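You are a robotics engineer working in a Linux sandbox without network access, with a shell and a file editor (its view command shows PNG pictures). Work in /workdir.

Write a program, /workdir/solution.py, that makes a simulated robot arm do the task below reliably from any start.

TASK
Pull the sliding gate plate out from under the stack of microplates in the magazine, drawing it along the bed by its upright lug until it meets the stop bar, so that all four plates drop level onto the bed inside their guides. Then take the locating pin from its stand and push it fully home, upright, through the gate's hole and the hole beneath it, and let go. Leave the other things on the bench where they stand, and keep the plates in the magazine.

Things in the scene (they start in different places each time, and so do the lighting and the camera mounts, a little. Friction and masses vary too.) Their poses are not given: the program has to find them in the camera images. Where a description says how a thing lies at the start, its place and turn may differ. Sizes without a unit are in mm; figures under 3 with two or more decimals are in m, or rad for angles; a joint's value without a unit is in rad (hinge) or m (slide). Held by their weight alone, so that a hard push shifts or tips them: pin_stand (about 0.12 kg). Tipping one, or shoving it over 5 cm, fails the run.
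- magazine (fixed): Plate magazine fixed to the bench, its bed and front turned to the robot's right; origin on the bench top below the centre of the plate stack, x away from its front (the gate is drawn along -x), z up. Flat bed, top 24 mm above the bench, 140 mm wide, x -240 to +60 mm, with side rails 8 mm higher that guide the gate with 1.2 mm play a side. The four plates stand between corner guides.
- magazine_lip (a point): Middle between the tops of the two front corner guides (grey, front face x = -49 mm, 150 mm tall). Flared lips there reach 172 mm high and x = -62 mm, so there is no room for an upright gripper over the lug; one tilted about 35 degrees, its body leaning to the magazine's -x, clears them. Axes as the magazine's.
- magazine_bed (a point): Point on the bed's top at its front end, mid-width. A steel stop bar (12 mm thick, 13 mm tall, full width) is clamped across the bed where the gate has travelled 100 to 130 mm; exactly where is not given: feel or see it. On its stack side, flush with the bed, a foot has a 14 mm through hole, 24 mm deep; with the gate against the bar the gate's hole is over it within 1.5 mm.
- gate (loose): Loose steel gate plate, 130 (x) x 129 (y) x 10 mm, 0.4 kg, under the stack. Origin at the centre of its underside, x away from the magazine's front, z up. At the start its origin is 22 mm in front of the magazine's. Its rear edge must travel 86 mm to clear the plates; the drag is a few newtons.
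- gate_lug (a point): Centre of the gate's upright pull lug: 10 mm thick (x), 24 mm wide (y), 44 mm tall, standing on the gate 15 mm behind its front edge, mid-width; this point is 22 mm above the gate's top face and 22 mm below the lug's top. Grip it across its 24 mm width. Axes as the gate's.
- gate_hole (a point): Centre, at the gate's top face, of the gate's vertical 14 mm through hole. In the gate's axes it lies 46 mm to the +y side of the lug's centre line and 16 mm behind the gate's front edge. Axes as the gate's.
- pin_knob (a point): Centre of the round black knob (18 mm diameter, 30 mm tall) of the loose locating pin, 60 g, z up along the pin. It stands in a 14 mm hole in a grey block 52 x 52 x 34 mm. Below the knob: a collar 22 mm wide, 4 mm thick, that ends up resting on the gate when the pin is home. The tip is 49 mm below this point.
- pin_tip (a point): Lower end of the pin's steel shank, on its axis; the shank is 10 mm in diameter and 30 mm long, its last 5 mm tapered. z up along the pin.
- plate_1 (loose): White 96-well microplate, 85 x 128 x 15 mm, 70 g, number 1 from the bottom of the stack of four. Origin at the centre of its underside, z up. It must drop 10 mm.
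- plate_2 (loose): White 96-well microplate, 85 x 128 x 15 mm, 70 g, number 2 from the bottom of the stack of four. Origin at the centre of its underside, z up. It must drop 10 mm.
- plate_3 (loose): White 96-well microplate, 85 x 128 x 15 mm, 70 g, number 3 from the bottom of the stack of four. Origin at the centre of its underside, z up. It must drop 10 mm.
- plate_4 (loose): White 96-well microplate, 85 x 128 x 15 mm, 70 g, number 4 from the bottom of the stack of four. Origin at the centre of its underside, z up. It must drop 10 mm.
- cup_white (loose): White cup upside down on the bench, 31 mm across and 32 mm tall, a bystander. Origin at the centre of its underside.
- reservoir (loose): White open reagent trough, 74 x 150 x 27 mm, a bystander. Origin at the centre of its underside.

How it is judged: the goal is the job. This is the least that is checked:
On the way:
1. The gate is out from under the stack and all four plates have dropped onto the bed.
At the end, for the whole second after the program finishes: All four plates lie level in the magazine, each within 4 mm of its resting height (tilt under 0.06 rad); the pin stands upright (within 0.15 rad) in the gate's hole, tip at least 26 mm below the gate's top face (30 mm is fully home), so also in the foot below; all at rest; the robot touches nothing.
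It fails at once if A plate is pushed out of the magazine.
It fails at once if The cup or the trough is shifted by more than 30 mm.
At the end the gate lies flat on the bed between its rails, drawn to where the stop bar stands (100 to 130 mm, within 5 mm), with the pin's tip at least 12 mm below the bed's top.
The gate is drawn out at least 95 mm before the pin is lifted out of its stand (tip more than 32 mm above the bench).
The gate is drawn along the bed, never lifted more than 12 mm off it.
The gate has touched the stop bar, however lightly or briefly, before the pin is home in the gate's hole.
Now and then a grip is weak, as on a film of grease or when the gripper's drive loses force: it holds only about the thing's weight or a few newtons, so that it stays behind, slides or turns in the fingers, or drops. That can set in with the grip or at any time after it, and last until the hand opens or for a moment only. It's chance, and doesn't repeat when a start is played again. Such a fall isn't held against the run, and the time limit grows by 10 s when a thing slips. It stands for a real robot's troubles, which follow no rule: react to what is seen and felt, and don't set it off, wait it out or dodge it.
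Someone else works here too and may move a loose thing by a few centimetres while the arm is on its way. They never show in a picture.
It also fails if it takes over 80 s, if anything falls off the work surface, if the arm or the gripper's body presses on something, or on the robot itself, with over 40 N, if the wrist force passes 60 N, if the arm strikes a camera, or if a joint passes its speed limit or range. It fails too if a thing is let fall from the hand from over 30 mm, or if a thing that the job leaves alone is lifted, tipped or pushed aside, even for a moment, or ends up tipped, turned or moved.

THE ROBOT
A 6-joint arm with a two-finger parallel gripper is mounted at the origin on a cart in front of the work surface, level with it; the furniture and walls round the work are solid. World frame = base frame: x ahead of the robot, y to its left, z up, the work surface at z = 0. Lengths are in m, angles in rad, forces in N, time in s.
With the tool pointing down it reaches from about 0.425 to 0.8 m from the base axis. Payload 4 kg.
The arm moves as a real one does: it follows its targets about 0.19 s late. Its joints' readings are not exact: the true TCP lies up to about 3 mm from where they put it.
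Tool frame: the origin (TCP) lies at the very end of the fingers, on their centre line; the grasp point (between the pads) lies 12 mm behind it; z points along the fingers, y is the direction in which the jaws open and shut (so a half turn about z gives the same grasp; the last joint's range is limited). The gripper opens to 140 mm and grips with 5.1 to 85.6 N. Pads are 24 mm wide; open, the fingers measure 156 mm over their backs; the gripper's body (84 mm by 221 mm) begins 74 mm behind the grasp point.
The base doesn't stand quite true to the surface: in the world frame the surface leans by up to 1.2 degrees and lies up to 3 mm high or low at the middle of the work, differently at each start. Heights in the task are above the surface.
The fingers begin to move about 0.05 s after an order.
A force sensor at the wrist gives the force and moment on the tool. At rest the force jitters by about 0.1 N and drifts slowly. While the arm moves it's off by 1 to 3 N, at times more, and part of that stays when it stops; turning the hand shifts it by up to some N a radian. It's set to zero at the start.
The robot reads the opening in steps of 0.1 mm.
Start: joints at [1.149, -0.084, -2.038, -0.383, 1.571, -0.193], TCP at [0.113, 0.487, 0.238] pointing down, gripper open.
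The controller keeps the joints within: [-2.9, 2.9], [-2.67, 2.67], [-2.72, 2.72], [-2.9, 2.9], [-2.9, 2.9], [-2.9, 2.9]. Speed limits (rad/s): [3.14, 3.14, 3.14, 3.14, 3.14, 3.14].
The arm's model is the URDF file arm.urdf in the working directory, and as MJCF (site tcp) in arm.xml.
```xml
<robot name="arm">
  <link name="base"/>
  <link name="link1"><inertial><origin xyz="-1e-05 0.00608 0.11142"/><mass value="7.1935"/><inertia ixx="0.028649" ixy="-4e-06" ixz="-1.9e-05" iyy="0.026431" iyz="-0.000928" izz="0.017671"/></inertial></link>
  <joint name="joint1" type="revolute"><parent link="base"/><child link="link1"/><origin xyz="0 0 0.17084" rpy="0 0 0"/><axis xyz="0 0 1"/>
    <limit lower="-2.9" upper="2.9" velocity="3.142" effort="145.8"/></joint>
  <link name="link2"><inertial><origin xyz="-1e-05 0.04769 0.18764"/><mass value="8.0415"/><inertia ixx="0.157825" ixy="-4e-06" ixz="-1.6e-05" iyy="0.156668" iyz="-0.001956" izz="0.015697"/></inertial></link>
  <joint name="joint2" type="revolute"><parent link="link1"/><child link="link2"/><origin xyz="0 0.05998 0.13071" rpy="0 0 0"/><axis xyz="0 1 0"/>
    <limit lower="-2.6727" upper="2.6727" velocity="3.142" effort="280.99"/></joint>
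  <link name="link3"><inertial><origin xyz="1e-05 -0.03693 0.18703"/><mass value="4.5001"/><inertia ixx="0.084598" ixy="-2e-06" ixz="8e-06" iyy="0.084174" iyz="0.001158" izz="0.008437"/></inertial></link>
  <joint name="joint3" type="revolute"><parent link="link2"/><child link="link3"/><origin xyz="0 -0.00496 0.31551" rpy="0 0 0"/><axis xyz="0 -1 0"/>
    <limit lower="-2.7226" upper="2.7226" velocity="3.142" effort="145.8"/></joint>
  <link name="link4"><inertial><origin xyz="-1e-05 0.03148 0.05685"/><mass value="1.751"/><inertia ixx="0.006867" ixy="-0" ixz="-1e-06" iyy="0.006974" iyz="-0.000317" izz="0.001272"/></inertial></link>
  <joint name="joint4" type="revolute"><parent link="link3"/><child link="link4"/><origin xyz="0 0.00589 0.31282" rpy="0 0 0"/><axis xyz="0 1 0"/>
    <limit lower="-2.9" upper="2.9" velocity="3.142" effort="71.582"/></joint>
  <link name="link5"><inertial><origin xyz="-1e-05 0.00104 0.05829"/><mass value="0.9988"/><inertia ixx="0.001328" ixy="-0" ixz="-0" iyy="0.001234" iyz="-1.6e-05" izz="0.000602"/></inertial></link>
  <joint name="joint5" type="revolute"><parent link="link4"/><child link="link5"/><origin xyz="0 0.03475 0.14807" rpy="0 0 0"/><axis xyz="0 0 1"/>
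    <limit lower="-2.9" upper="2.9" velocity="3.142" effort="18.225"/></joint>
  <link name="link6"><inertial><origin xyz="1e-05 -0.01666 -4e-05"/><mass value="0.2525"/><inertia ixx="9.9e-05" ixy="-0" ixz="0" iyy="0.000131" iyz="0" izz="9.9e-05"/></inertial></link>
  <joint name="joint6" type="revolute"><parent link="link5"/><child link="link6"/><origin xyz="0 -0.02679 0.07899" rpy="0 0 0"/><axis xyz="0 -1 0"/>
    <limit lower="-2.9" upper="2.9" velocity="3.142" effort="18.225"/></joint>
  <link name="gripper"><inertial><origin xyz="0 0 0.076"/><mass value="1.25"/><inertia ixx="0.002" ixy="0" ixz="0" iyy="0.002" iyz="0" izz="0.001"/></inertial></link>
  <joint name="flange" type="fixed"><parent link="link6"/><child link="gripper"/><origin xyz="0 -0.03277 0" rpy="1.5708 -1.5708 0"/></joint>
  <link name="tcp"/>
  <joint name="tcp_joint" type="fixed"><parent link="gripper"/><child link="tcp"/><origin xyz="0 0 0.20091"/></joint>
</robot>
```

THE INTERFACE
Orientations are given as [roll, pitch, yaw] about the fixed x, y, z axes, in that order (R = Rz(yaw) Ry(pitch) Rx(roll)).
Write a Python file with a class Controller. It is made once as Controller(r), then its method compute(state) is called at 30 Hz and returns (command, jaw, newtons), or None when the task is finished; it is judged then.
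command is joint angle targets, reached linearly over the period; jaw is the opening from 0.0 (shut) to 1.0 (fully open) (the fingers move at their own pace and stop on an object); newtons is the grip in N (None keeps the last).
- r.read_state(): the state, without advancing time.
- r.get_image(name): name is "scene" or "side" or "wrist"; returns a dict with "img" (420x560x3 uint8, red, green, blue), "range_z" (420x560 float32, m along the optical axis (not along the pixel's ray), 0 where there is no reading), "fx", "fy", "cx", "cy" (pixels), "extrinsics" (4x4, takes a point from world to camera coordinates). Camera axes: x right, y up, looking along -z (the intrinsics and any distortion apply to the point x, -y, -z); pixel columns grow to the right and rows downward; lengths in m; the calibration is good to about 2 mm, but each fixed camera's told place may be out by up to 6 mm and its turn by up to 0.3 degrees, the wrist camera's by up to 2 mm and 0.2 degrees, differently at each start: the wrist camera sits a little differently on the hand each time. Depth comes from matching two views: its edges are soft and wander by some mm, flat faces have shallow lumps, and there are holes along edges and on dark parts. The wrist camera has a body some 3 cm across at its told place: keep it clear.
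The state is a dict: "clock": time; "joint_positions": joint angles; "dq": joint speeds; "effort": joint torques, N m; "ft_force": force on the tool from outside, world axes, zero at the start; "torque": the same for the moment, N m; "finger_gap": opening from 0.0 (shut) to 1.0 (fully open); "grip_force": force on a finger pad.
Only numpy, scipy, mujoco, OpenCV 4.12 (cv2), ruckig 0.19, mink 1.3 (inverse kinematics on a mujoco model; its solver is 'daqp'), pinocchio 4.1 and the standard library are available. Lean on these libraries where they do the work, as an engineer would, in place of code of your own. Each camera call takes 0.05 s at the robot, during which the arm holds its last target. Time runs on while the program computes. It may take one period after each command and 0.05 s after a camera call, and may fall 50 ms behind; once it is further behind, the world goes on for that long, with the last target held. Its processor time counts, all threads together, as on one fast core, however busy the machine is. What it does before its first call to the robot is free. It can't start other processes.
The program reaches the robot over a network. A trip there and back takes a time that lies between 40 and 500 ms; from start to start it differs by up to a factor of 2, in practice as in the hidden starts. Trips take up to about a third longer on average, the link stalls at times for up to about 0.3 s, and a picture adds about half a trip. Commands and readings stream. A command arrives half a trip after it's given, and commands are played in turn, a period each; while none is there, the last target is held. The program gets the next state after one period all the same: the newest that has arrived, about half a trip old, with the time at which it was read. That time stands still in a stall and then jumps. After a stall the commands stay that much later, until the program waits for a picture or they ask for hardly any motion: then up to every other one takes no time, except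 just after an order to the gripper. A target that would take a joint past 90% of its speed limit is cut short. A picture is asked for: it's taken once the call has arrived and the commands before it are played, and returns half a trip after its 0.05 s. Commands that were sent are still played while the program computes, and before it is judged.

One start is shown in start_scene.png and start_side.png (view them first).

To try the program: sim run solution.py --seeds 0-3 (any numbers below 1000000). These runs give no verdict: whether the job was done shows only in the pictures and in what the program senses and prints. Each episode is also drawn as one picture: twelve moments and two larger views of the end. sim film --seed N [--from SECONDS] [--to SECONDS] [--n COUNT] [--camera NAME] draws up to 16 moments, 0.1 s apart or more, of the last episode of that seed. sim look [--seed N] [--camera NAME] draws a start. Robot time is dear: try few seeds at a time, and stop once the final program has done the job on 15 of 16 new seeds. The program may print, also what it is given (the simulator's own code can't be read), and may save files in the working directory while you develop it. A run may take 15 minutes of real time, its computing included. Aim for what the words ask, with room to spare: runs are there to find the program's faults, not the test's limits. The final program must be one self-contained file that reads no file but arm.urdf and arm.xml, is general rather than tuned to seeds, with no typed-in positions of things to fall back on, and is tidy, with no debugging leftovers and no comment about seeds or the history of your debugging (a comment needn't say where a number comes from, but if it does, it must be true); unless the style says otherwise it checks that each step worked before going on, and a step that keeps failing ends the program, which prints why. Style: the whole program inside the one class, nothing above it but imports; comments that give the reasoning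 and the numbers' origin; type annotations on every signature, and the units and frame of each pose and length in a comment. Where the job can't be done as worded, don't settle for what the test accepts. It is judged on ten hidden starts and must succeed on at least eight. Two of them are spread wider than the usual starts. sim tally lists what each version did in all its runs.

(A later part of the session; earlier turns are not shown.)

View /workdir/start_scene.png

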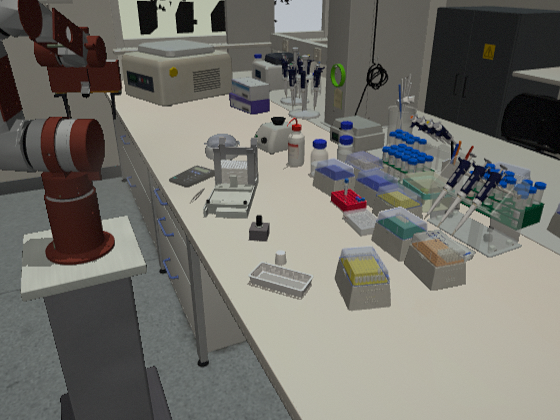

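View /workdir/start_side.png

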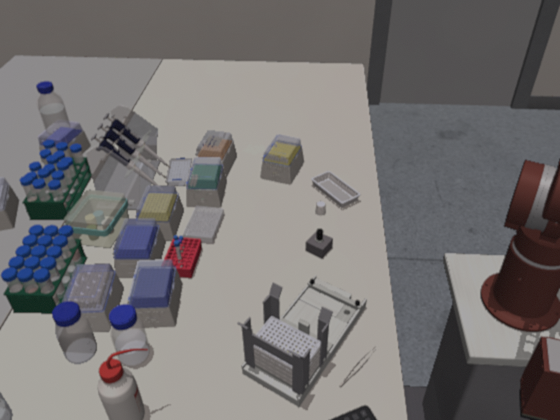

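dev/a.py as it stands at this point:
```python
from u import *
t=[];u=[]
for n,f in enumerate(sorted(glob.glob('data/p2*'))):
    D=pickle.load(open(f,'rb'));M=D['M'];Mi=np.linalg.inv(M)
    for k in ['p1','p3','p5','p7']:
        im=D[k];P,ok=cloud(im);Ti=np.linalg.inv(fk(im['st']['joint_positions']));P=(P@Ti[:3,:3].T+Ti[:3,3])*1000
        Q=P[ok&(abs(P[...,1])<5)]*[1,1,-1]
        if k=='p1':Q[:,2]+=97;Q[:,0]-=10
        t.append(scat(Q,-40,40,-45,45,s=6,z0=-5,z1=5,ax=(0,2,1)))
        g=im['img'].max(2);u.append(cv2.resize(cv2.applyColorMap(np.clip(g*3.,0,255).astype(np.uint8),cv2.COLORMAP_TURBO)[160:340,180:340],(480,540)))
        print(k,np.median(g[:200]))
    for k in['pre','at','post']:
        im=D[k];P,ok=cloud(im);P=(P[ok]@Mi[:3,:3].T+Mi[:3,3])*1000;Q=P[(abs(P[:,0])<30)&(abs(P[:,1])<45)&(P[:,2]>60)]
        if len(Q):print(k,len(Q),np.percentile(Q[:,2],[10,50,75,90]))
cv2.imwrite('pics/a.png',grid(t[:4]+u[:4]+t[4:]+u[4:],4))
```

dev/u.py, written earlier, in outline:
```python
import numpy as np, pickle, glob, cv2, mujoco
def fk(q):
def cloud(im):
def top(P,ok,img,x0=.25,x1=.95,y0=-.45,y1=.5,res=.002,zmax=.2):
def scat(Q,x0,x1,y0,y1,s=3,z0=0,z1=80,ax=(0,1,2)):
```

```bash
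cd /workdir; cat > solution.py <<'E'
from collections.abc import Callable, Generator
from typing import Any

import cv2
import mink
import mujoco
import numpy as np
import ruckig
from scipy.optimize import least_squares
from scipy.spatial import cKDTree
from scipy.spatial.transform import Rotation


class Controller:
    """Draws the gate from under the plate stack and locks it with the locating pin.

    The job is one generator that yields once per control period.

    Units are m, rad, N and s. Unless a comment says otherwise, every point and every 4x4 pose
    is in the magazine frame: origin on the bench under the stack, the gate is drawn along -x,
    z is the height above the bench. Working in it takes the bench's lean out of every step.
    A hand pose is the tool frame (origin at the finger ends, z along the fingers, y across the
    jaws, the camera on the +x side). A pin pose is (knob centre, unit axis towards the tip).
    """

    Array = np.ndarray
    Pin = tuple[np.ndarray, np.ndarray]
    Picture = dict[str, Any]
    Steps = Generator[None, None, Any]

    class Failure(Exception):
        """A step that cannot be done; it ends the program."""

    PERIOD = 1 / 30  # s
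    ATTEMPTS = 4  # tries at a step before giving up
    UP = np.array([0.0, 0.0, 1.0])

    # Sizes from the task description, m.
    FULL_OPENING = 0.140
    PAD_DEPTH = 0.012  # grasp point behind the finger ends; also half a pad's width
    BED_TOP = 0.024
    GATE_TOP = 0.034
    LUG_TOP = 0.078
    LUG_WIDTH = 0.024
    RAIL_GAP = 0.1314  # the 129 mm gate and 1.2 mm of play a side
    HOLE_AREA = np.pi * 0.007**2  # m^2
    LUG_AREA = 0.010 * 0.024  # m^2
    KNOB_WIDTH = 0.018
    TIP_LENGTH = 0.049  # knob centre to tip
    SHANK_LENGTH = 0.030
    KNOB_HOME = 0.053  # height of the knob centre with the collar on the gate or on the stand
    # Knob, collar and shank as (start, end, radius), along the axis from the knob centre.
    PIN_PARTS = np.array([[-0.015, 0.015, 0.009], [0.015, 0.019, 0.011], [0.019, 0.049, 0.005]])

    LUG_TILT = np.radians(35)  # the tilt that the task gives as clearing the guides' lips
    PIN_TILT = np.radians(45)  # half a right angle: shared between picking up and standing up
    OPENING = 0.050  # m; 13 mm of room a side at the lug, 16 mm at the knob
    GRIP = 25.0  # N; about ten times the gate's drag
    CARRY_HEIGHT = 0.140  # m, of the knob centre; the tip then passes 13 mm above the lug
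    TRANSIT_HEIGHT = 0.260  # m, of the finger ends; well over the 172 mm guides

    def __init__(self, r: Any) -> None:
        self.model = mujoco.MjModel.from_xml_path("arm.xml")
        self.kinematics = mink.Configuration(self.model)
        self.tcp_task = mink.FrameTask("tcp", "site", 1.0, 0.3, lm_damping=0.1)
        self.limits = [mink.ConfigurationLimit(self.model)]
        self.robot = r
        self.state = r.read_state()
        self.home_joints = np.array(self.state["joint_positions"])  # rad
        self.joints = self.home_joints.copy()  # commanded, rad
        self.opening = self.FULL_OPENING  # commanded, m
        self.magazine = np.eye(4)  # the magazine's pose in the world, once it is found
        self.target = self._forward(self.joints)  # commanded hand pose
        self.force_zero = np.zeros(3)  # N, world axes
        self.camera_mount = np.eye(4)  # the wrist camera's told pose, tool frame
        self.camera_shift = 0.0  # m along tool y, from its told place to its true one
        self.obstacles = np.zeros((0, 3))  # what the fixed cameras saw standing on the bench
        self.last_held = np.zeros(3)  # where the fingers last had something between them
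        self.steps = self._job()

    def compute(self, state: dict[str, Any]) -> tuple[Array, float, float] | None:
        """Advance the job by one period; returns (joint targets in rad, jaw 0..1, grip in N)."""
        self.state = state
        try:
            next(self.steps)
        except StopIteration:
            print("Done: the plates are down and the pin is home.")
            return None
        except self.Failure as failure:
            print(f"Stopped: {failure}.")
            return None
        if self._holding():
            self.last_held = self._measured()[:3, 3]
        return self.joints.copy(), self.opening / self.FULL_OPENING, self.GRIP

    # ---------------------------------------------------------------- the job

    def _job(self) -> Steps:
        """Find the things, draw the gate, set the pin."""
        stand = self._overview()
        self.opening = self.OPENING
        # From here the wrist camera sees the bed from the stop bar to the lug.
        above_bed = self._hand([-0.17, 0.0, 0.13])
        yield from self._swing(self._shifted(above_bed, (self.TRANSIT_HEIGHT - 0.13) * self.UP))
        yield from self._move(above_bed)
        yield from self._calibrate_camera()
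        picture = yield from self._look()
        stand = self._apply(self.magazine, stand)  # in the world while the frame is refined
        foot, lug = self._survey(picture)
        stand = self._apply(np.linalg.inv(self.magazine), stand)
        yield from self._draw_gate(lug, foot)
        yield from self._set_pin(stand, np.array([foot[0], foot[1], self.GATE_TOP]))

    def _draw_gate(self, lug: Array, foot: Array) -> Steps:
        """Draw the gate to the bar. lug: centre of the lug's top; foot: centre of its hole."""
        end_x = foot[0] - 0.001  # the lug's x at the bar: it stands 1 mm ahead of the gate's hole
        stack_top = None
        for _ in range(self.ATTEMPTS):
            # Look from 50 mm back along the fingers, in the attitude of the grip itself, so that
            # the errors of the joint readings are the same in the picture and at the lug.
            yield from self._move(self._backed(self._lug_grip(lug), 0.05))
            picture = yield from self._look()
            lug = self._find_lug(picture, end_x)
            if stack_top is None:
                stack_top, _ = self._stack_top(picture)
            felt_bar = yield from self._pull(lug, end_x)
            yield from self._release(self.OPENING)
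            yield from self._move(self._backed(self.target, 0.05))
            # From here both the lug and the top of the stack are in view.
            yield from self._move(self._hand([self.target[0, 3] + 0.03, 0, 0.14], self.LUG_TILT))
            picture = yield from self._look()
            lug = self._find_lug(picture, end_x)
            if felt_bar and lug[0] < end_x + 0.003:  # 1.5 mm between the holes, 1.5 mm for sight
                break
            print(f"The gate is not yet against the bar ({1e3 * (lug[0] - end_x):.0f} mm to go).")
        else:
            raise self.Failure("the gate could not be drawn to the stop bar")
        height, tilt = self._stack_top(picture)
        if abs(stack_top - height - 0.010) > 0.004 or tilt > 0.05:
            raise self.Failure(f"the plates did not drop level (down by "
                               f"{1e3 * (stack_top - height):.1f} mm, tilt {tilt:.3f} rad)")

    def _lug_grip(self, lug: Array) -> Array:
        """Hand pose with the pads on the lug's centre, 22 mm below its top `lug`."""
        return self._backed(self._hand(lug - 0.022 * self.UP, self.LUG_TILT), -self.PAD_DEPTH)

    def _pull(self, lug: Array, end_x: float) -> Steps:
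        """Grip the lug and draw it to x = end_x; returns whether the bar was felt."""
        self._tare()
        if not (yield from self._move(self._lug_grip(lug), 0.06, self._bumped)):
            return False
        yield from self._settle()
        self._tare()
        if not (yield from self._grip(self.LUG_WIDTH)):
            return False
        back = np.array([-1.0, 0.0, 0.0])
        brisk = lug[0] - end_x - 0.006  # the last 6 mm are felt for
        if brisk > 0:
            goal = self._shifted(self.target, brisk * back)
            if not (yield from self._move(goal, 0.05, self._snagged_or_lost)):
                return False
            yield from self._settle(0.002)
        # 9 N stands well clear of the drag (about 2 N); 20 mm allows for a lug that has slid
        # in the pads. The arm yields about 3 N/mm this way, so a 5 mm lead is some 15 N.
        return (yield from self._press(back, 0.020, 9.0, 0.005))

    def _set_pin(self, near: Array, hole: Array) -> Steps:
        """Fetch the pin from around `near` and leave it home in `hole`, the gate's hole."""
        stand = near
        for attempt in range(self.ATTEMPTS + 2):  # a fallen pin can take two turns
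            pin, picture = yield from self._search_pin([near, hole, stand])
            near = pin[0]
            if self._is_home(pin, hole):
                return
            if attempt > self.ATTEMPTS:
                break
            cloud = self._surroundings(picture, pin)
            grip = self._first_free(self._pin_grips(pin), cloud)
            awkward = grip is None
            if awkward:
                grip = self._first_free(self._plain_grips(pin), cloud)
            if grip is None:
                raise self.Failure("there is no room to grip the pin where it lies")
            if not (yield from self._pick_pin(grip, pin)):
                print("The pin did not come with the hand.")
                continue
            if awkward:
                yield from self._lay_pin_down(pin, cloud)
            else:
                hole = yield from self._insert_pin(hole)
            near = self.last_held
        raise self.Failure("the pin could not be set")

    def _is_home(self, pin: Pin, hole: Array) -> bool:
        """Whether the pin stands in the hole, to 3 mm in height and 0.12 rad."""
        centre, axis = pin
        return bool(np.linalg.norm((centre - hole)[:2]) < 0.007
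                    and centre[2] < self.KNOB_HOME + 0.003 and axis[2] < -np.cos(0.12))

    def _search_pin(self, places: list[Array]) -> Steps:
        """Look for the pin at the first place, then from higher up over all of them.

        Returns its pose and the wrist picture that shows it.
        """
        self.opening = self.OPENING
        views = [(places[0], 0.13, 0.07)] + [(place, 0.26, 0.30) for place in places]
        for place, height, radius in views:
            # Standing back by a quarter of the height puts the place ahead of the fingers.
            view = self._hand([place[0] - (height - 0.05) / 4, place[1], height])
            if self._solve(view, self._seed(view)) is None:
                continue
            if height > 0.2:
                self.opening = self.FULL_OPENING
            yield from self._travel(view)
            picture = yield from self._look()
            pin = self._find_pin(picture, place, radius)
            if pin is not None:
                return pin, picture
        raise self.Failure("the pin is nowhere to be seen")

    def _pin_grips(self, pin: Pin) -> list[Array]:
        """Hand poses from which the pin can be stood in the hole, best first."""
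        centre, axis = pin
        slant = np.arccos(-axis[2])
        if slant < 0.25:  # standing: any yaw will do, and 2 mm high keeps off the collar
            return [self._hand(centre - (self.PAD_DEPTH - 0.002) * self.UP, 0.0, yaw)
                    for yaw in np.radians([0, -30, 30, -60, 60, -90, 90])]
        # Fallen: lean over the knob's end, so that the hand is at most 45 degrees off the pin.
        tilt = max(0.0, slant - self.PIN_TILT)
        return [self._low_grip(pin, tilt, np.arctan2(axis[1], axis[0]))]

    def _plain_grips(self, pin: Pin) -> list[Array]:
        """Upright hand poses across a fallen pin; they serve to move it, not to insert it."""
        yaw = np.arctan2(pin[1][1], pin[1][0])
        return [self._low_grip(pin, 0.0, yaw), self._low_grip(pin, 0.0, yaw + np.pi)]

    def _low_grip(self, pin: Pin, tilt: float, yaw: float) -> Array:
        """Hand pose on a fallen pin's knob, the pads' lowest corner 6 mm below its axis.

        That is 3 mm or more above what the pin lies on. The corner is 3 mm towards the knob's
        end, so that the pads miss the collar.
        """
        centre, axis = pin
        grip = self._hand(centre - 0.003 * axis - 0.006 * self.UP, tilt, yaw)
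        return self._shifted(grip, self.PAD_DEPTH * grip[:3, 0]) if tilt > 0.1 else grip

    def _pick_pin(self, grip: Array, pin: Pin) -> Steps:
        """Take the pin with hand pose `grip` and lift it; returns whether it came."""
        self.opening = self.OPENING
        yield from self._travel(self._backed(grip, 0.045))
        # Somebody may have moved it meanwhile: follow it until it is where it was last seen.
        for _ in range(self.ATTEMPTS):
            seen = self._find_pin((yield from self._look()), pin[0], 0.07)
            if seen is None or seen[1] @ pin[1] < np.cos(0.25):
                return False
            shift, pin = seen[0] - pin[0], seen
            grip = self._shifted(grip, shift)
            yield from self._move(self._backed(grip, 0.045))
            if np.linalg.norm(shift) < 0.006:
                break
        self._tare()
        if (yield from self._move(grip, 0.04, self._bumped)):
            yield from self._settle()
            if (yield from self._grip(self.KNOB_WIDTH)):
                # Straight up and gently until the shank is out: the stand is light.
                yield from self._move(self._shifted(self.target, 0.04 * self.UP), 0.06)
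                rise = max(0.0, self.CARRY_HEIGHT - pin[0][2] - 0.04)
                yield from self._move(self._shifted(self.target, rise * self.UP))
                return True
        yield from self._release(self.OPENING)
        yield from self._move(self._backed(grip, 0.06))
        return False

    def _lay_pin_down(self, pin: Pin, cloud: Array) -> Steps:
        """Lay the held pin, picked at pose `pin`, on free bench where a tilted hand can reach."""
        centre, axis = pin
        # Spots in front of the magazine, where the work is; the nearest that will do.
        spots = np.mgrid[-0.45:-0.28:0.03, -0.21:0.22:0.03, 0.011:0.012].reshape(3, -1).T
        room, _ = cKDTree(cloud[cloud[:, 2] > 0.012, :2]).query(spots[:, :2])
        on_bench = [cKDTree(self.bench[:, :2]).query(spots[:, :2] + offset)[0] < 0.01
                    for offset in 0.06 * np.array([[1, 0], [-1, 0], [0, 1], [0, -1]])]
        spots = spots[(room > 0.06) & np.all(on_bench, axis=0)]
        for spot in spots[np.argsort(np.linalg.norm(spots - centre, axis=1))][:15]:
            for yaw in np.radians([180, 0, -135, -45]):
                laid = spot, np.array([np.cos(yaw), np.sin(yaw), 0.0])
                turn = Rotation.from_euler("z", yaw - np.arctan2(axis[1], axis[0])).as_matrix()
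                grip = self._plain_grips(laid)[0]
                grip[:3, :3] = turn @ self.target[:3, :3]
                if (self._first_free(self._pin_grips(laid), cloud) is None
                        or self._first_free([grip], cloud) is None):
                    continue
                yield from self._travel(self._shifted(grip, 0.012 * self.UP))
                yield from self._settle()
                self._tare()
                yield from self._press(-self.UP, 0.016, 3.0, 0.0025)
                yield from self._release(self.OPENING)
                yield from self._move(self._backed(self.target, 0.06))
                return
        raise self.Failure("there is no free place to turn the fallen pin")

    def _insert_pin(self, hole: Array) -> Steps:
        """Carry the held pin to `hole`, push it home and let go; returns the hole as last seen.

        It also returns if the pin is lost on the way: the caller looks where it has got to.
        """
        held = self._held_pin((yield from self._look()))
        if held is None:
            return (yield from self._give_up_pin(hole))
        # The hand must lean away from the stack, which for a pin slanting towards the camera
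        # means turning the hand round.
        yaws = [180, 200, 160, 220, 240] if held[1][0] > 0.1 else [0, 20, -20]
        home_tip = hole - self.SHANK_LENGTH * self.UP
        for yaw in np.radians(yaws):
            if self._reachable(self._upright(held, home_tip, yaw), self.obstacles):
                break
        else:
            raise self.Failure("the hole is out of reach with the pin held as it is")
        # 55 mm over the hole and 10 mm in front of it the pin does not hide it.
        yield from self._travel(self._upright(held, hole + [-0.010, 0.0, 0.055], yaw))
        picture = yield from self._look()
        hole = self._find_hole(picture, hole)
        # If the tip lands on the gate, the next tries are 3 mm to each side.
        for offset in 0.003 * np.array([[0, 0, 0], [1, 0, 0], [-1, 0, 0], [0, 1, 0], [0, -1, 0]]):
            for height in (0.012, 0.004):  # the grip is checked again just over the hole
                held = self._held_pin(picture)
                if held is None:
                    return (yield from self._give_up_pin(hole))
                tip = hole + offset + height * self.UP
                yield from self._move(self._upright(held, tip, yaw), 0.08)
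                if height > 0.01:
                    picture = yield from self._look()
            yield from self._settle()
            self._tare()
            start = self._measured()[2, 3]
            # The arm yields about 10 N/mm downwards, so a 2 mm lead is some 20 N at most.
            yield from self._press(-self.UP, self.SHANK_LENGTH + 0.008, 6.0, 0.002)
            depth = start - self._measured()[2, 3] - 0.004  # of the tip below the gate's top
            if depth > 0.020 or not self._holding():  # through the gate and well into the foot
                return (yield from self._give_up_pin(hole))
            print(f"The pin stopped {1e3 * depth:.0f} mm into the hole.")
            yield from self._move(self._shifted(self.target, (depth + 0.012) * self.UP), 0.06)
            picture = yield from self._look()
        raise self.Failure("the pin will not go into the hole")

    def _give_up_pin(self, hole: Array) -> Steps:
        """Open by 7 mm a side, which stays clear of the lug, and back off; returns `hole`."""
        yield from self._release(self.KNOB_WIDTH + 0.014)
        yield from self._move(self._backed(self.target, 0.05))
        return hole

    def _upright(self, held: Pin, tip: Array, yaw: float) -> Array:
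        """Hand pose that stands the pin (`held`, tool frame) upright with its tip at `tip`."""
        centre, axis = held
        pose = self._hand(tip, -np.arctan2(axis[0], axis[2]), yaw)
        return self._shifted(pose, -pose[:3, :3] @ (centre + self.TIP_LENGTH * axis))

    # ---------------------------------------------------------------- seeing

    def _overview(self) -> Array:
        """Place the magazine frame to about 1 cm with the fixed cameras; returns the pin's place.

        Both things are found by sliding a template of their heights over the view from above.
        """
        low, high = np.array([0.25, -0.60]), np.array([0.95, 0.55])  # world xy that is in reach
        clouds = []
        for picture in [self.robot.get_image(name) for name in ("scene", "side")]:
            points = self._points(picture, np.linalg.inv(picture["extrinsics"]))
            points = points[np.all((points[..., :2] > low) & (points[..., :2] < high), axis=-1)]
            bench = self._plane(points, 0.0)  # per camera, which takes out most of its error
            points[:, 2] -= points[:, :2] @ bench[:2] + bench[2]
            clouds.append(points)
        points = np.vstack(clouds)  # world x and y, height above the bench

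        # Each template part: weight, band of heights, boxes (x from, x to, |y| from, |y| to).
        magazine = [(1, (0.015, 0.045), [(-0.235, -0.090, -1, 0.065)]),  # bed
                    (1, (0.075, 0.105), [(-0.040, 0.040, -1, 0.060)]),  # stack
                    (1, (0.125, 0.180), [(-0.060, -0.035, 0.050, 0.075),
                                         (0.035, 0.060, -1, 0.075)]),  # guides
                    (1, (-0.01, 0.010), [(-0.240, 0.060, 0.080, 0.100),
                                         (-0.270, -0.250, -1, 0.070)])]  # bare bench around
        stand = [(1, (0.026, 0.042), [(-0.024, 0.024, -1, 0.024)]),  # block
                 (1, (0.050, 0.074), [(-0.009, 0.009, -1, 0.009)]),  # knob
                 (1, (-0.01, 0.010), [(-0.054, 0.054, 0.040, 0.054), (-0.054, -0.040, -1, 0.040),
                                      (0.040, 0.054, -1, 0.040)]),  # bare bench around
                 (-3, (0.050, 0.300), [(-0.054, 0.054, 0.024, 0.054), (-0.054, -0.024, -1, 0.024),
                                       (0.024, 0.054, -1, 0.024)])]  # nothing tall around
        # The magazine's front is turned to the robot's right, so its x axis has a +y part.
        fit, place, yaw = self._match(points, low, high, magazine, np.radians(range(0, 181, 4)))
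        if fit < 2.5:  # of 4
            raise self.Failure("the magazine is not to be seen")
        _, pin_place, _ = self._match(points, low, high, stand, np.zeros(1))

        level = self._levelled(bench)
        self.magazine = level @ self._pose(Rotation.from_euler("z", yaw).as_matrix(), [*place, 0])
        self.target = self._forward(self.joints)
        to_magazine = np.linalg.inv(self.magazine) @ level
        points = self._apply(to_magazine, points)
        self.obstacles = points[(points[:, 2] > 0.012) & (points[:, 2] < 0.5)]
        self.bench = points[abs(points[:, 2]) < 0.006]
        return self._apply(to_magazine, np.array([*pin_place, self.KNOB_HOME]))

    @staticmethod
    def _match(points: Array, low: Array, high: Array, template: list[tuple],
               yaws: Array) -> tuple[float, Array, float]:
        """Best (score, xy, yaw) of a height template within low..high, in the points' frame."""
        cell = 0.005  # m; about two pixels of a fixed camera
        shape = tuple(np.ceil((high - low) / cell).astype(int) + 1)
        cells = ((points[:, :2] - low) / cell).astype(int)
        layers = []
        for _, (bottom, top), _ in template:
            layer = np.zeros(shape, np.float32)
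            layer[tuple(cells[(points[:, 2] > bottom) & (points[:, 2] < top)].T)] = 1
            layers.append(layer)
        u, v = np.mgrid[-58:59, -58:59] * cell
        best = (-np.inf, low, 0.0)
        for yaw in yaws:
            x, y = np.cos(yaw) * u + np.sin(yaw) * v, abs(np.cos(yaw) * v - np.sin(yaw) * u)
            score = np.zeros(shape, np.float32)
            for layer, (weight, _, boxes) in zip(layers, template):
                kernel = np.any([(x > a) & (x < b) & (y > c) & (y < d) for a, b, c, d in boxes], 0)
                score += cv2.filter2D(layer, -1, weight * kernel / kernel.sum(),
                                      borderType=cv2.BORDER_CONSTANT)
            if score.max() > best[0]:
                peak = np.array(np.unravel_index(score.argmax(), shape))
                best = (float(score.max()), low + cell * (peak + 0.5), float(yaw))
        return best

    def _calibrate_camera(self) -> Steps:
        """Measure the wrist camera's sideways error (up to 2 mm) on the fingers' inner faces."""
        yield from self._settle(0.0003)
        picture = self.robot.get_image("wrist")
        yield
        camera = np.linalg.inv(picture["extrinsics"] @ self.magazine)
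        self.camera_mount = np.linalg.inv(self._measured()) @ camera
        x, y, z = self._points(picture, self.camera_mount).reshape(-1, 3).T  # tool frame
        pads = (abs(x) < 0.007) & (z > -0.035) & (z < -0.008) & (abs(y) < self.OPENING / 2 + 0.004)
        left, right = y[pads & (y > 0)], y[pads & (y < 0)]
        if min(len(left), len(right)) < 20:
            raise self.Failure("the wrist camera does not see the fingers")
        self.camera_shift = -(np.median(left) + np.median(right)) / 2

    def _look(self) -> Steps:
        """Come to rest and return a wrist picture, with the poses it was taken from added."""
        yield from self._settle()
        picture = self.robot.get_image("wrist")
        camera = np.linalg.inv(picture["extrinsics"] @ self.magazine)
        picture["hand"] = camera @ np.linalg.inv(self.camera_mount)
        picture["camera"] = self._shifted(camera, self.camera_shift * picture["hand"][:3, 1])
        yield
        return picture

    def _survey(self, picture: Picture) -> tuple[Array, Array]:
        """Refine the magazine frame on the bench and the rails; returns (foot's hole, lug top)."""
        bench = self._plane(self._points(picture, picture["camera"]).reshape(-1, 3), 0.0)
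        self._reframe(self._levelled(bench), picture)
        # Across the stretch of bed that is bare wherever the bar is, find both rails' inner edges.
        grid, heights = self._heights(picture, self.BED_TOP + 0.006, (-0.175, -0.105, -0.1, 0.1))
        y, rail = grid[..., 1], heights > self.BED_TOP + 0.004
        left = np.where(rail & (y > 0), y, 1.0).min(axis=1)
        right = np.where(rail & (y < 0), y, -1.0).max(axis=1)
        good = abs(left - right - self.RAIL_GAP) < 0.003
        if good.sum() < 50:
            raise self.Failure("the magazine's rails are not where they should be")
        slope, middle = np.polyfit(grid[good, 0, 0], (left + right)[good] / 2, 1)
        turn = Rotation.from_euler("z", np.arctan(slope)).as_matrix()
        self._reframe(self._pose(turn, [0.0, middle, 0.0]), picture)
        # The hole is 46 mm off the centre line, 171 to 201 mm in front of the stack's centre.
        foot = self._patch(picture, self.BED_TOP, (-0.225, -0.150, 0.03, 0.062), -self.HOLE_AREA)
        if foot is None:
            raise self.Failure("the hole in the stop bar's foot is not to be seen")
        return foot, self._find_lug(picture, foot[0])

    def _reframe(self, change: Array, picture: Picture) -> None:
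        """Move the magazine frame to pose `change`, and re-express what is held in it."""
        back = np.linalg.inv(change)
        self.magazine = self.magazine @ change
        self.target = back @ self.target
        picture["camera"], picture["hand"] = back @ picture["camera"], back @ picture["hand"]
        # These keep their heights, which were measured from the bench already.
        for points in (self.obstacles, self.bench):
            points[:, :2] = self._apply(back, points)[:, :2]

    def _find_lug(self, picture: Picture, end_x: float) -> Array:
        """Centre of the lug's top, anywhere between the stack and x = end_x."""
        lug = self._patch(picture, self.LUG_TOP, (end_x - 0.02, -0.055, -0.02, 0.02), self.LUG_AREA)
        if lug is None:
            raise self.Failure("the gate's lug is not to be seen")
        return lug

    def _find_hole(self, picture: Picture, hole: Array) -> Array:
        """Centre of the gate's hole near `hole`; if it is hidden, the earlier measurement."""
        window = (hole[0] - 0.014, hole[0] + 0.014, hole[1] - 0.014, hole[1] + 0.014)
        seen = self._patch(picture, self.GATE_TOP, window, -self.HOLE_AREA)
        return hole if seen is None else seen

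    def _patch(self, picture: Picture, height: float, window: tuple[float, ...],
               area: float) -> Array | None:
        """Centre of a flat top (area > 0, m^2) or a hole (area < 0) at about `height`.

        The outline is cut 3 mm below the face, four times the depth noise. A slanting view sees
        that much of the walls on one side, so the map is drawn halfway down them.
        """
        _, heights = self._heights(picture, height, window)
        face = heights[abs(heights - height) < 0.005]
        if face.size < 100:
            return None
        height = float(np.median(face))
        grid, heights = self._heights(picture, height - 0.0015, window)
        mask = abs(heights - height) < 0.003 if area > 0 else heights < height - 0.003
        _, labels, stats, _ = cv2.connectedComponentsWithStats(mask.astype(np.uint8))
        cell_area = (grid[1, 0, 0] - grid[0, 0, 0]) ** 2
        misfit = abs(stats[1:, cv2.CC_STAT_AREA] * cell_area / abs(area) - 1)
        if misfit.size == 0 or misfit.min() > 0.45:
            return None
        return np.array([*grid[labels == 1 + misfit.argmin()].mean(axis=0), height])

    @staticmethod
    def _heights(picture: Picture, level: float, window: tuple[float, ...]) -> tuple[Array, Array]:
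        """Map of what is seen through the plane z = level, within (x from, to, y from, to).

        Returns the xy grid (0.5 mm cells) and the heights, NaN where there is no reading.
        """
        grid = np.moveaxis(np.mgrid[window[0]:window[1]:0.0005, window[2]:window[3]:0.0005], 0, -1)
        view = np.linalg.inv(picture["camera"])
        x, y, z = np.moveaxis(grid @ view[:3, :2].T + level * view[:3, 2] + view[:3, 3], -1, 0)
        depth = picture["range_z"]
        valid = cv2.blur((depth > 0).astype(np.float32), (3, 3))
        filled = cv2.blur(depth, (3, 3)) / np.where(valid > 0.1, valid, np.nan)
        depth = cv2.remap(np.where(depth > 0, depth, filled),
                          (picture["cx"] - picture["fx"] * x / z).astype(np.float32),
                          (picture["cy"] + picture["fy"] * y / z).astype(np.float32),
                          cv2.INTER_LINEAR, borderValue=np.nan)
        eye = picture["camera"][2, 3]
        return grid, eye + (eye - level) * depth / z

    def _stack_top(self, picture: Picture) -> tuple[float, float]:
        """Height and tilt (rad) of the top plate's upper face."""
        points = self._points(picture, picture["camera"]).reshape(-1, 3)
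        points = points[(abs(points[:, 0]) < 0.03) & (abs(points[:, 1]) < 0.045)
                        & (points[:, 2] > 0.06) & (points[:, 2] < 0.12)]
        if len(points) < 300:
            raise self.Failure("the top of the stack is not to be seen")
        plane = self._plane(points, float(np.median(points[:, 2])))
        return float(plane[2]), float(np.hypot(plane[0], plane[1]))

    def _find_pin(self, picture: Picture, near: Array, radius: float) -> Pin | None:
        """The loose pin, standing or fallen, within `radius` of `near`.

        Dark spots that stand off the bench may be its knob; fitting its shape decides.
        """
        points = self._points(picture, picture["camera"], sharp=True)
        usable = self._off_hand(picture, points)
        shade = cv2.blur(picture["img"].max(axis=2), (7, 7))
        spots = (usable & (points[..., 2] > 0.010) & (points[..., 2] < 0.110)
                 & (np.linalg.norm(points[..., :2] - near[:2], axis=-1) < radius)
                 & (shade < 0.4 * np.percentile(shade, 80)))
        spots, shade, points = points[spots], shade[spots], points[usable]
        for _ in range(5):
            if len(spots) < 30:
                break
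            around = np.linalg.norm(spots - spots[shade.argmin()], axis=1) < 0.025
            dark = spots[around & (shade < 1.3 * shade.min() + 10)]
            spots, shade = spots[~around], shade[~around]
            pin = self._pin_at(picture, points, dark) if len(dark) >= 30 else None
            if pin is not None:
                return pin
        return None

    def _pin_at(self, picture: Picture, points: Array, dark: Array) -> Pin | None:
        """The pin whose knob shows as the points `dark`, or None if they are something else."""
        spot, top = dark.mean(axis=0), np.percentile(dark[:, 2], 90)
        distance = np.linalg.norm(points[:, :2] - spot[:2], axis=1)
        support = np.percentile(points[distance < 0.022, 2], 30)  # what it stands or lies on
        points = points[(distance < 0.06) & (points[:, 2] > support + 0.003)
                        & (points[:, 2] < top + 0.02)]
        if top - support < 0.012:
            return None
        guesses = [(np.array([*spot[:2], top - 0.015]), -self.UP)]
        guesses += [(np.array([*spot[:2], top - 0.009]), np.array([np.cos(a), np.sin(a), 0.0]))
                    for a in np.radians(range(0, 360, 45))]
        return self._best_pin(picture, points, dark, guesses)

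    def _held_pin(self, picture: Picture) -> Pin | None:
        """The pin in the hand, tool frame, or None if the hand is empty."""
        if not self._holding():
            return None
        to_tool = np.linalg.inv(picture["hand"])
        points = self._points(picture, picture["camera"], sharp=True).reshape(-1, 3)
        x, y, z = self._apply(to_tool, points).T
        between = (abs(y) < 0.0065) & (abs(x) < 0.06) & (z > -0.05) & (z < 0.035)  # the pads
        knob = between & (np.hypot(x, z + 0.010) < 0.018)
        if knob.sum() < 30:
            raise self.Failure("the pin cannot be made out between the fingers")
        hand = picture["hand"]
        guesses = [(self._apply(hand, np.array([0.0, 0.0, depth])),
                    hand[:3, :3] @ [np.sin(slant), 0.0, np.cos(slant)])
                   for slant in (0.0, self.PIN_TILT) for depth in (-0.010, 0.002)]
        pin = self._best_pin(picture, points[between], points[knob], guesses)
        if pin is None:
            raise self.Failure("the pin cannot be made out between the fingers")
        # The flat pads centre the knob and keep its axis in their plane.
        centre = self._apply(to_tool, pin[0]) * [1, 0, 1]
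        axis = to_tool[:3, :3] @ pin[1] * [1, 0, 1]
        return centre, axis / np.linalg.norm(axis)

    def _best_pin(self, picture: Picture, points: Array, knob: Array,
                  guesses: list[Pin]) -> Pin | None:
        """Of the fits to `points` from each guess, the one that explains most, if it is credible.

        Credible: most of the points `knob` lie on it, and the camera does not see through it.
        """
        points = points[::len(points) // 500 + 1]
        view = np.linalg.inv(picture["camera"])
        best, most = None, 0
        for guess in guesses:
            pin = self._fit_pin(points, guess)
            explained = np.sum(abs(self._pin_distance(points, pin)) < 0.0012)
            if explained <= most or np.mean(abs(self._pin_distance(knob, pin)) < 0.002) < 0.6:
                continue
            x, y, z = self._apply(view, pin[0] + np.outer(np.linspace(-0.01, 0.04, 11), pin[1])).T
            rows = np.clip(picture["cy"] + picture["fy"] * y / z, 0, 419).round().astype(int)
            columns = np.clip(picture["cx"] - picture["fx"] * x / z, 0, 559).round().astype(int)
            if np.sum(picture["range_z"][rows, columns] > 0.002 - z) <= 1:
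                best, most = pin, explained
        return best

    def _fit_pin(self, points: Array, guess: Pin) -> Pin:
        """Fit the pin's shape to the points, starting at `guess`; stray points count little."""
        across = np.linalg.svd(guess[1][None])[2][1:]  # two unit vectors square to the axis

        def unpack(change: np.ndarray) -> tuple[np.ndarray, np.ndarray]:
            axis = guess[1] + change[3:] @ across / 0.02  # scaled to move points like the shift
            return guess[0] + change[:3], axis / np.linalg.norm(axis)

        def misfit(change: np.ndarray) -> np.ndarray:
            return self._pin_distance(points, unpack(change))

        change = np.zeros(5)
        for scale in (0.003, 0.0008):  # m; wide to pull in, then about the depth noise
            change = least_squares(misfit, change, loss="cauchy", f_scale=scale, x_scale=0.003,
                                   gtol=None, ftol=1e-3, max_nfev=15).x
        return unpack(change)

    def _pin_distance(self, points: Array, pin: Pin) -> Array:
        """Signed distance of each point from the pin's surface, negative inside."""
        offsets = points - pin[0]
        along = offsets @ pin[1]
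        out = np.sqrt(np.maximum(np.sum(offsets**2, axis=1) - along**2, 0.0))
        start, end, radius = self.PIN_PARTS.T[..., None]
        axial, radial = np.maximum(start - along, along - end), out - radius
        outside = np.hypot(np.maximum(axial, 0), np.maximum(radial, 0))
        return (outside + np.minimum(np.maximum(axial, radial), 0)).min(axis=0)

    def _off_hand(self, picture: Picture, points: Array) -> Array:
        """Mask of the points that are valid and belong to neither the fingers nor the body."""
        x, y, z = np.moveaxis(self._apply(np.linalg.inv(picture["hand"]), points), -1, 0)
        fingers = (abs(x) < 0.02) & (abs(y) > self._gap() / 2 - 0.004) & (z < 0.004)
        return (z > -0.06) & ~fingers

    def _surroundings(self, picture: Picture, pin: Pin) -> Array:
        """Points that the hand must keep clear of when it goes for the pin."""
        points = self._points(picture, picture["camera"], sharp=True)
        points = points[self._off_hand(picture, points)][::5]
        points = points[(points[:, 2] > 0.005) & (self._pin_distance(points, pin) > 0.005)]
        # Close by, the fresh wrist picture replaces the fixed cameras' older and rougher ones.
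        far = np.linalg.norm(self.obstacles[:, :2] - pin[0][:2], axis=1) > 0.06
        return np.vstack([points, self.obstacles[far]])

    @staticmethod
    def _points(picture: Picture, camera: Array, sharp: bool = False) -> Array:
        """Each pixel's point in the frame that `camera` is posed in, NaN where it has none.

        `sharp` also drops the points that hang in the air along soft depth edges.
        """
        depth = np.where(picture["range_z"] > 0, picture["range_z"], np.float32(np.nan))
        if sharp:
            rows, columns = np.gradient(depth)
            depth[np.hypot(rows, columns) > 0.012 * depth] = np.nan  # steeper than 79 degrees
        rows, columns = np.indices(depth.shape)
        rays = np.dstack([(columns - picture["cx"]) / picture["fx"],
                          (picture["cy"] - rows) / picture["fy"], -np.ones(depth.shape)])
        return (rays * depth[..., None]) @ camera[:3, :3].T + camera[:3, 3]

    @staticmethod
    def _plane(points: Array, height: float) -> Array:
        """(a, b, c) of the main plane z = a x + b y + c near `height`, in the points' frame."""
        points = points[np.isfinite(points[:, 2])]
        points = points[::len(points) // 10000 + 1]
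        terms = np.column_stack([points[:, :2], np.ones(len(points))])
        plane = np.array([0.0, 0.0, height])
        for tolerance in (0.020, 0.012, 0.007, 0.004, 0.004):
            on = abs(points[:, 2] - terms @ plane) < tolerance
            plane = np.linalg.lstsq(terms[on], points[on, 2], rcond=None)[0]
        return plane

    # ---------------------------------------------------------------- feeling

    def _gap(self) -> float:
        """Measured opening, m."""
        return self.state["finger_gap"] * self.FULL_OPENING

    def _holding(self) -> bool:
        """Whether the jaws are shut on something at least nearly as wide as the knob."""
        return self.opening == 0.0 and 0.014 < self._gap() < 0.028

    def _tare(self) -> None:
        """Take the present force as zero: the sensor drifts and shifts as the hand turns."""
        self.force_zero = np.array(self.state["ft_force"])

    def _force(self) -> Array:
        """Force on the hand since the last tare, N, magazine axes."""
        return (self.state["ft_force"] - self.force_zero) @ self.magazine[:3, :3]

    def _bumped(self) -> bool:
        """Whether the hand has run into something; moving alone reads up to 3 N or so."""
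        return bool(np.linalg.norm(self._force()) > 8.0)

    def _snagged_or_lost(self) -> bool:
        """Whether the gate resists far beyond its drag, or the lug has left the fingers."""
        return bool(np.linalg.norm(self._force()) > 20.0) or not self._holding()

    # ---------------------------------------------------------------- moving

    def _grip(self, width: float) -> Steps:
        """Shut the jaws; returns whether they stopped on something `width` (m) wide."""
        self.opening = 0.0
        gaps = [self._gap()]
        for _ in range(60):
            yield
            gaps.append(self._gap())
            if gaps[-1] < gaps[0] - 0.005 and len(gaps) > 6 and np.ptp(gaps[-6:]) < 0.0003:
                if self.state["grip_force"] > 0.5 or gaps[-1] < 0.002:
                    break
        return abs(self._gap() - width) < 0.005

    def _release(self, opening: float) -> Steps:
        """Open the jaws to `opening` (m) and wait until they are there."""
        self.opening = opening
        for _ in range(45):
            yield
            if self._gap() > opening - 0.003:
                return

    def _settle(self, tolerance: float = 0.0008) -> Steps:
        """Wait, 1.2 s at most, until the lagging arm is within `tolerance` (m) of its target."""
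        for _ in range(36):
            if np.linalg.norm(self._measured()[:3, 3] - self.target[:3, 3]) < tolerance:
                return
            yield

    def _press(self, direction: Array, reach: float, force: float, lead: float) -> Steps:
        """Creep up to `reach` (m) along `direction`; returns whether `force` (N) opposed it.

        The target runs at most `lead` (m) ahead of the measured hand, so the arm's own give
        bounds the force however late the readings are. Sideways the hand yields to what it feels.
        """
        start, sent, aside = self.target.copy(), 0.0, np.zeros(3)
        while self._holding() and sent < reach + 2 * lead:
            felt = self._force()
            gone = (self._measured()[:3, 3] - start[:3, 3]) @ direction
            if -felt @ direction > force:
                # Take the strain off, so that nothing springs when the jaws open.
                self._aim(self._shifted(start, gone * direction + aside))
                for _ in range(10):
                    yield
                return True
            if gone > reach:
                break
            # 12 mm/s when free; 1 mm/s when held back, so that even a soft contact is felt.
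            sent += self.PERIOD * (0.012 if sent < gone + lead else 0.001)
            sideways = felt - (felt @ direction) * direction
            if np.linalg.norm(sideways) > 1.5:  # N; above the sensor's error at this speed
                aside += self.PERIOD * 0.00025 * sideways  # m/s per N; slow beside the arm's lag
            self._aim(self._shifted(start, sent * direction + aside))
            yield
        return False

    def _travel(self, goal: Array) -> Steps:
        """Go to a hand pose over the bench's things: straight if it is near, else up and over."""
        here = self.target
        turn = Rotation.from_matrix(goal[:3, :3] @ here[:3, :3].T).magnitude()
        distance = np.linalg.norm((goal - here)[:2, 3])
        if turn > 0.2 or distance > 0.04:
            # 125 mm clears the lug with the pin in hand; a big turn sweeps the body more widely.
            height = max(here[2, 3], goal[2, 3], 0.125 if turn < 1.0 else 0.17)
            over = self._shifted(goal, (height - goal[2, 3]) * self.UP)
            yield from self._move(self._shifted(here, (height - here[2, 3]) * self.UP))
            yield from self._move(over) if turn < 1.0 else self._swing(over)
        yield from self._move(goal)

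    def _move(self, goal: Array, speed: float = 0.25,
              stop: Callable[[], bool] | None = None) -> Steps:
        """Straight line to a hand pose at `speed` (m/s); returns False if `stop` cut it short."""
        start = self.target
        shift = goal[:3, 3] - start[:3, 3]
        turn = Rotation.from_matrix(goal[:3, :3] @ start[:3, :3].T).as_rotvec()
        # A turn counts as the arc of the wrist, about 0.25 m behind the finger ends.
        length = max(np.linalg.norm(shift), 0.25 * np.linalg.norm(turn))
        for share in self._profile(length, speed, 1.0):
            if stop is not None and stop():
                self._aim(self._measured())
                return False
            rotation = Rotation.from_rotvec(share * turn).as_matrix() @ start[:3, :3]
            self._aim(self._pose(rotation, start[:3, 3] + share * shift))
            yield
        return True

    def _swing(self, goal: Array) -> Steps:
        """Go to a hand pose in joint space, which keeps a big turn within the wrist's range."""
        start, end = self.joints, self._solve(goal, self._seed(goal))
        if end is None:
            raise self.Failure("a place the hand must go to is out of reach")
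        # 1 rad/s at the arm's joints and 2 rad/s at the last, of the 3.14 rad/s allowed.
        for share in self._profile(np.max(abs(end - start) / [1, 1, 1, 1, 1, 2]), 1.0, 2.5):
            self.joints = start + share * (end - start)
            yield
        self.target = goal

    def _profile(self, length: float, speed: float, acceleration: float) -> list[float]:
        """The share of a smooth rest-to-rest move of `length` that is done after each period."""
        if length < 1e-4:
            return []
        request, path = ruckig.InputParameter(1), ruckig.Trajectory(1)
        request.target_position = [length]
        request.max_velocity, request.max_acceleration = [speed], [acceleration]
        request.max_jerk = [8 * acceleration]
        ruckig.Ruckig(1).calculate(request, path)
        times = np.arange(self.PERIOD, path.duration, self.PERIOD)
        return [path.at_time(time)[0][0] / length for time in times] + [1.0]

    def _aim(self, pose: Array) -> None:
        """Command a hand pose close to the present one."""
        joints = self._solve(pose, self.joints)
        if joints is None:
            raise self.Failure("the hand's path leaves the arm's reach")
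        self.joints, self.target = joints, pose

    # ---------------------------------------------------------------- kinematics

    def _first_free(self, grips: list[Array], cloud: Array) -> Array | None:
        """The first hand pose that can be reached and approached without touching `cloud`."""
        for grip in grips:
            x, y, z = self._apply(np.linalg.inv(grip), cloud).T  # tool frame
            fingers = ((abs(x) < 0.014) & (abs(y) < self.OPENING / 2 + 0.012)
                       & (z > -0.09) & (z < 0.001))
            if (fingers.sum() < 8 and self._reachable(grip, cloud)
                    and self._reachable(self._backed(grip, 0.045), cloud)):
                return grip
        return None

    def _reachable(self, pose: Array, cloud: Array) -> bool:
        """Whether the arm can take a hand pose with body, camera and wrist clear of `cloud`."""
        x, y, z = self._apply(np.linalg.inv(pose), cloud).T  # tool frame; 5 mm margins
        body = (abs(x) < 0.047) & (abs(y) < 0.116) & (z > -0.26) & (z < -0.081)
        camera = (x > 0) & (x < 0.09) & (abs(y) < 0.04) & (z > -0.21) & (z < -0.155)
        if np.sum(body | camera) > 10 or self._solve(pose, self._seed(pose)) is None:
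            return False
        for link in ("link4", "link5"):
            joint = self._apply(np.linalg.inv(self.magazine), self.kinematics.data.body(link).xpos)
            if joint[2] < 0.11 or np.sum(np.linalg.norm(cloud - joint, axis=1) < 0.08) > 10:
                return False
        return True

    def _seed(self, pose: Array) -> Array:
        """Joint angles (rad) to solve from: the starting posture, turned towards a hand pose."""
        world = self.magazine @ pose
        joints = self.home_joints.copy()
        joints[0] = np.arctan2(world[1, 3], world[0, 3])
        yaw = np.arctan2(world[0, 1], -world[1, 1])  # of tool x, read off the level jaw axis
        joints[5] = np.clip((joints[0] - yaw + np.pi) % (2 * np.pi) - np.pi, -2.8, 2.8)
        return joints

    def _solve(self, pose: Array, seed: Array) -> Array | None:
        """Joint angles (rad) for a hand pose, starting from `seed`; None if out of reach."""
        self.kinematics.update(seed)
        self.tcp_task.set_target(mink.SE3.from_matrix(self.magazine @ pose))
        for _ in range(30):
            step = mink.solve_ik(self.kinematics, [self.tcp_task], 1.0, "daqp", limits=self.limits)
            self.kinematics.integrate_inplace(step, 1.0)
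            if np.linalg.norm(self.tcp_task.compute_error(self.kinematics)) < 3e-5:
                joints = self.kinematics.q.copy()
                within = np.all(abs(joints) < self.model.jnt_range[:, 1] - 0.02)
                return joints if within else None
        return None

    def _forward(self, joints: Array) -> Array:
        """Hand pose at the given joint angles (rad)."""
        self.kinematics.update(np.asarray(joints))
        world = self.kinematics.get_transform_frame_to_world("tcp", "site").as_matrix()
        return np.linalg.inv(self.magazine) @ world

    def _measured(self) -> Array:
        """Hand pose by the latest joint readings."""
        return self._forward(self.state["joint_positions"])

    def _hand(self, point: Array | list[float], tilt: float = 0.0, yaw: float = 0.0) -> Array:
        """Hand pose at `point`, camera side towards `yaw`, leaning away from it by `tilt` (rad)."""
        return self._pose(Rotation.from_euler("xyz", [np.pi, -tilt, yaw]).as_matrix(), point)

    def _levelled(self, plane: Array) -> Array:
        """Pose whose xy plane is z = a x + b y + c, for a slight lean, in that plane's frame."""
        lean = Rotation.from_rotvec([plane[1], -plane[0], 0.0])
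        return self._pose(lean.as_matrix(), plane[2] * self.UP)

    def _backed(self, pose: Array, distance: float) -> Array:
        """The hand pose drawn back along its fingers by `distance` (m)."""
        return self._shifted(pose, -distance * pose[:3, 2])

    def _shifted(self, pose: Array, shift: Array) -> Array:
        """The pose moved by `shift` (m, in the frame the pose is given in)."""
        return self._pose(pose[:3, :3], pose[:3, 3] + shift)

    @staticmethod
    def _pose(rotation: Array, position: Array | list[float]) -> Array:
        """4x4 pose from a rotation matrix and a position (m)."""
        pose = np.eye(4)
        pose[:3, :3], pose[:3, 3] = rotation, position
        return pose

    @staticmethod
    def _apply(pose: Array, points: Array) -> Array:
        """Points (m) taken from the pose's own frame into the frame it is given in."""
        return points @ pose[:3, :3].T + pose[:3, 3]
E
cat > dev/wrap.txt <<'E'

import pickle as _pk, time as _t, functools as _ft
_Base=Controller
class Controller(_Base):
    def __init__(s,r):
        s.rec={'pics':[]};s.log=[];s.drop=0;s.dropped=False;super().__init__(r)
    def compute(s,st):
        out=super().compute(st)
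        s.log.append(np.r_[st['clock'],s.target[:3,3],s._measured()[:3,3],st['ft_force']@s.magazine[:3,:3],s._gap(),st['grip_force'],s.opening,st['joint_positions']])
        if out is None:
            s.rec['log']=np.array(s.log);s.rec['mag']=s.magazine;s.rec['obs']=s.obstacles;s.rec['bench']=s.bench
            n='data/r_%d.pkl'%(_t.time()*1000);_pk.dump(s.rec,open(n,'wb'));print(n)
        return s.inject(out) if out else out
    def inject(s,out): return out
    def _look(s):
        p=yield from super()._look();p['t']=s.state['clock'];p['gap']=s._gap();s.rec['pics'].append(p);return p
def _fmt(v):
    if isinstance(v,tuple): return ' '.join(map(_fmt,v))
    if isinstance(v,(np.ndarray,float)): return str(np.round(np.asarray(v)*1000,1))
    return str(v)
def _tr(name,gen=False):
    f=getattr(_Base,name)
    def g(s,*a,**k):
        t=_t.process_time();v=f(s,*a,**k);print('%.1f'%s.state['clock'],name,_fmt(v),'(%.2f)'%(_t.process_time()-t));return v
    def h(s,*a,**k):
        v=yield from f(s,*a,**k);print('%.1f'%s.state['clock'],name,_fmt(v),_fmt(s._measured()[:3,3]),'gap %.1f shift %.1f'%(s._gap()*1e3,s.camera_shift*1e3));return v
    setattr(Controller,name,h if gen else g)
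for n in['_survey','_find_lug','_find_hole','_stack_top','_find_pin','_held_pin']:_tr(n)
for n in['_press','_grip','_lay_pin_down']:_tr(n,True)
E
cat > dev/mk.sh <<'E'
cd /workdir; cat solution.py dev/wrap.txt > dev/t.py; [ -n "$1" ] && cat $1 >> dev/t.py; true
E
cat > dev/a.py <<'E'
from u import *
import sys,time;sys.path.insert(0,'/workdir')
from solution import Controller as C
class R:
    def read_state(s): return {'joint_positions':np.array([1.149,-.084,-2.038,-.383,1.571,-.193]),'finger_gap':1}
    def get_image(s,n): return D[n]
for f in sorted(glob.glob('data/p0*')):
    D=pickle.load(open(f,'rb'));c=C(R());s=c._overview();print(c._apply(c.magazine,s),c.magazine[:3,3],s)
    print([ (c._solve(T,c._seed(T)) is not None) for T in [c._hand([-.17,0,.26]),c._hand([-.2,.046,.05],-.785,np.pi),c._hand([-.2,.046,.05],-.785,np.pi+.7),c._hand([-.35,-.05,.01],.785,np.pi),c._hand([-.35,-.05,.01],.785,0)]])
for f in sorted(glob.glob('data/p2*')):
    D=pickle.load(open(f,'rb'));c=C(R());c.magazine=D['M']
    for k in['p1','p2','p3','p5','p6','p7','p8']:
        p=D[k];p['camera']=np.linalg.inv(p['extrinsics']@c.magazine);p['hand']=c._forward(p['st']['joint_positions']);c.state=p['st'];t=time.process_time()
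        if k in('p5','p6','p7'): c.opening=0.;v=c._held_pin(p)
        else: v=c._find_pin(p,p['hand'][:3,3],.3)
        print(k,v,time.process_time()-t)
E
OMP_NUM_THREADS=1 OPENBLAS_NUM_THREADS=1 python3 dev/a.py
```

```text
[ 0.4534 -0.2124  0.0541] [ 0.5424  0.2275 -0.0017] [-0.447   0.0435  0.053 ]
[True, True, True, True, True]
[ 0.6421 -0.1734  0.0472] [ 0.6925  0.1374 -0.    ] [-0.285  -0.1319  0.053 ]
[True, True, True, True, True]
[ 0.5127 -0.3582  0.0499] [0.5625 0.0575 0.0021] [-0.372  -0.1906  0.053 ]
[True, True, True, True, True]
[ 0.3863 -0.3325  0.0517] [0.6074 0.1375 0.0036] [-0.515  0.064  0.053]
[True, True, True, True, True]
[ 0.5882 -0.3074  0.0517] [ 0.5924  0.1525 -0.0022] [-0.3842 -0.2531  0.053 ]
[True, True, True, True, True]
[ 0.6474 -0.2334  0.0509] [0.6525 0.1525 0.005 ] [-0.3482 -0.1643  0.053 ]
[True, True, True, True, True]
p1 (array([-0.4517,  0.0234,  0.0524]), array([ 0.0147, -0.0237, -0.9996])) 0.1280644999999998
p2 (array([-0.4513,  0.0226,  0.0522]), array([ 0.0036,  0.0012, -1.    ])) 0.09919653800000017
p3 (array([-0.4513,  0.0227,  0.0521]), array([-0.0075, -0.006 , -1.    ])) 0.11095755299999999
p5 (array([-0.0024, -0.    , -0.0089]), array([-0.0034,  0.    ,  1.    ])) 0.03490420299999997
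p6 (array([-0.0025, -0.    , -0.009 ]), array([0.0011, 0.    , 1.    ])) 0.035069393000000115
p7 (array([-0.0026, -0.    , -0.0091]), array([-0.0093,  0.    ,  1.    ])) 0.03413290300000016
p8 (array([-0.1975,  0.0458,  0.0546]), array([-0.5746,  0.2745, -0.771 ])) 0.17962112900000005
p1 (array([-0.3678, -0.1934,  0.053 ]), array([ 0.0182,  0.    , -0.9998])) 0.10329112000000018
p2 (array([-0.3673, -0.1933,  0.0528]), array([-0.0087, -0.0051, -0.9999])) 0.10980618199999981
p3 (array([-0.3673, -0.1934,  0.0527]), array([ 0.0062,  0.0014, -1.    ])) 0.12121696600000043
p5 (array([-0.0022,  0.    , -0.0096]), array([ 0.0086, -0.    ,  1.    ])) 0.035119863999999446
p6 (array([-0.0024,  0.    , -0.0097]), array([ 0.0115, -0.    ,  0.9999])) 0.03542661399999947
p7 (array([-0.0022, -0.    , -0.0097]), array([ 0.0086, -0.    ,  1.    ])) 0.036231644000000784
p8 (array([-0.1809,  0.0429,  0.0531]), array([-0.3282,  0.1453, -0.9334])) 0.10501220999999994
```

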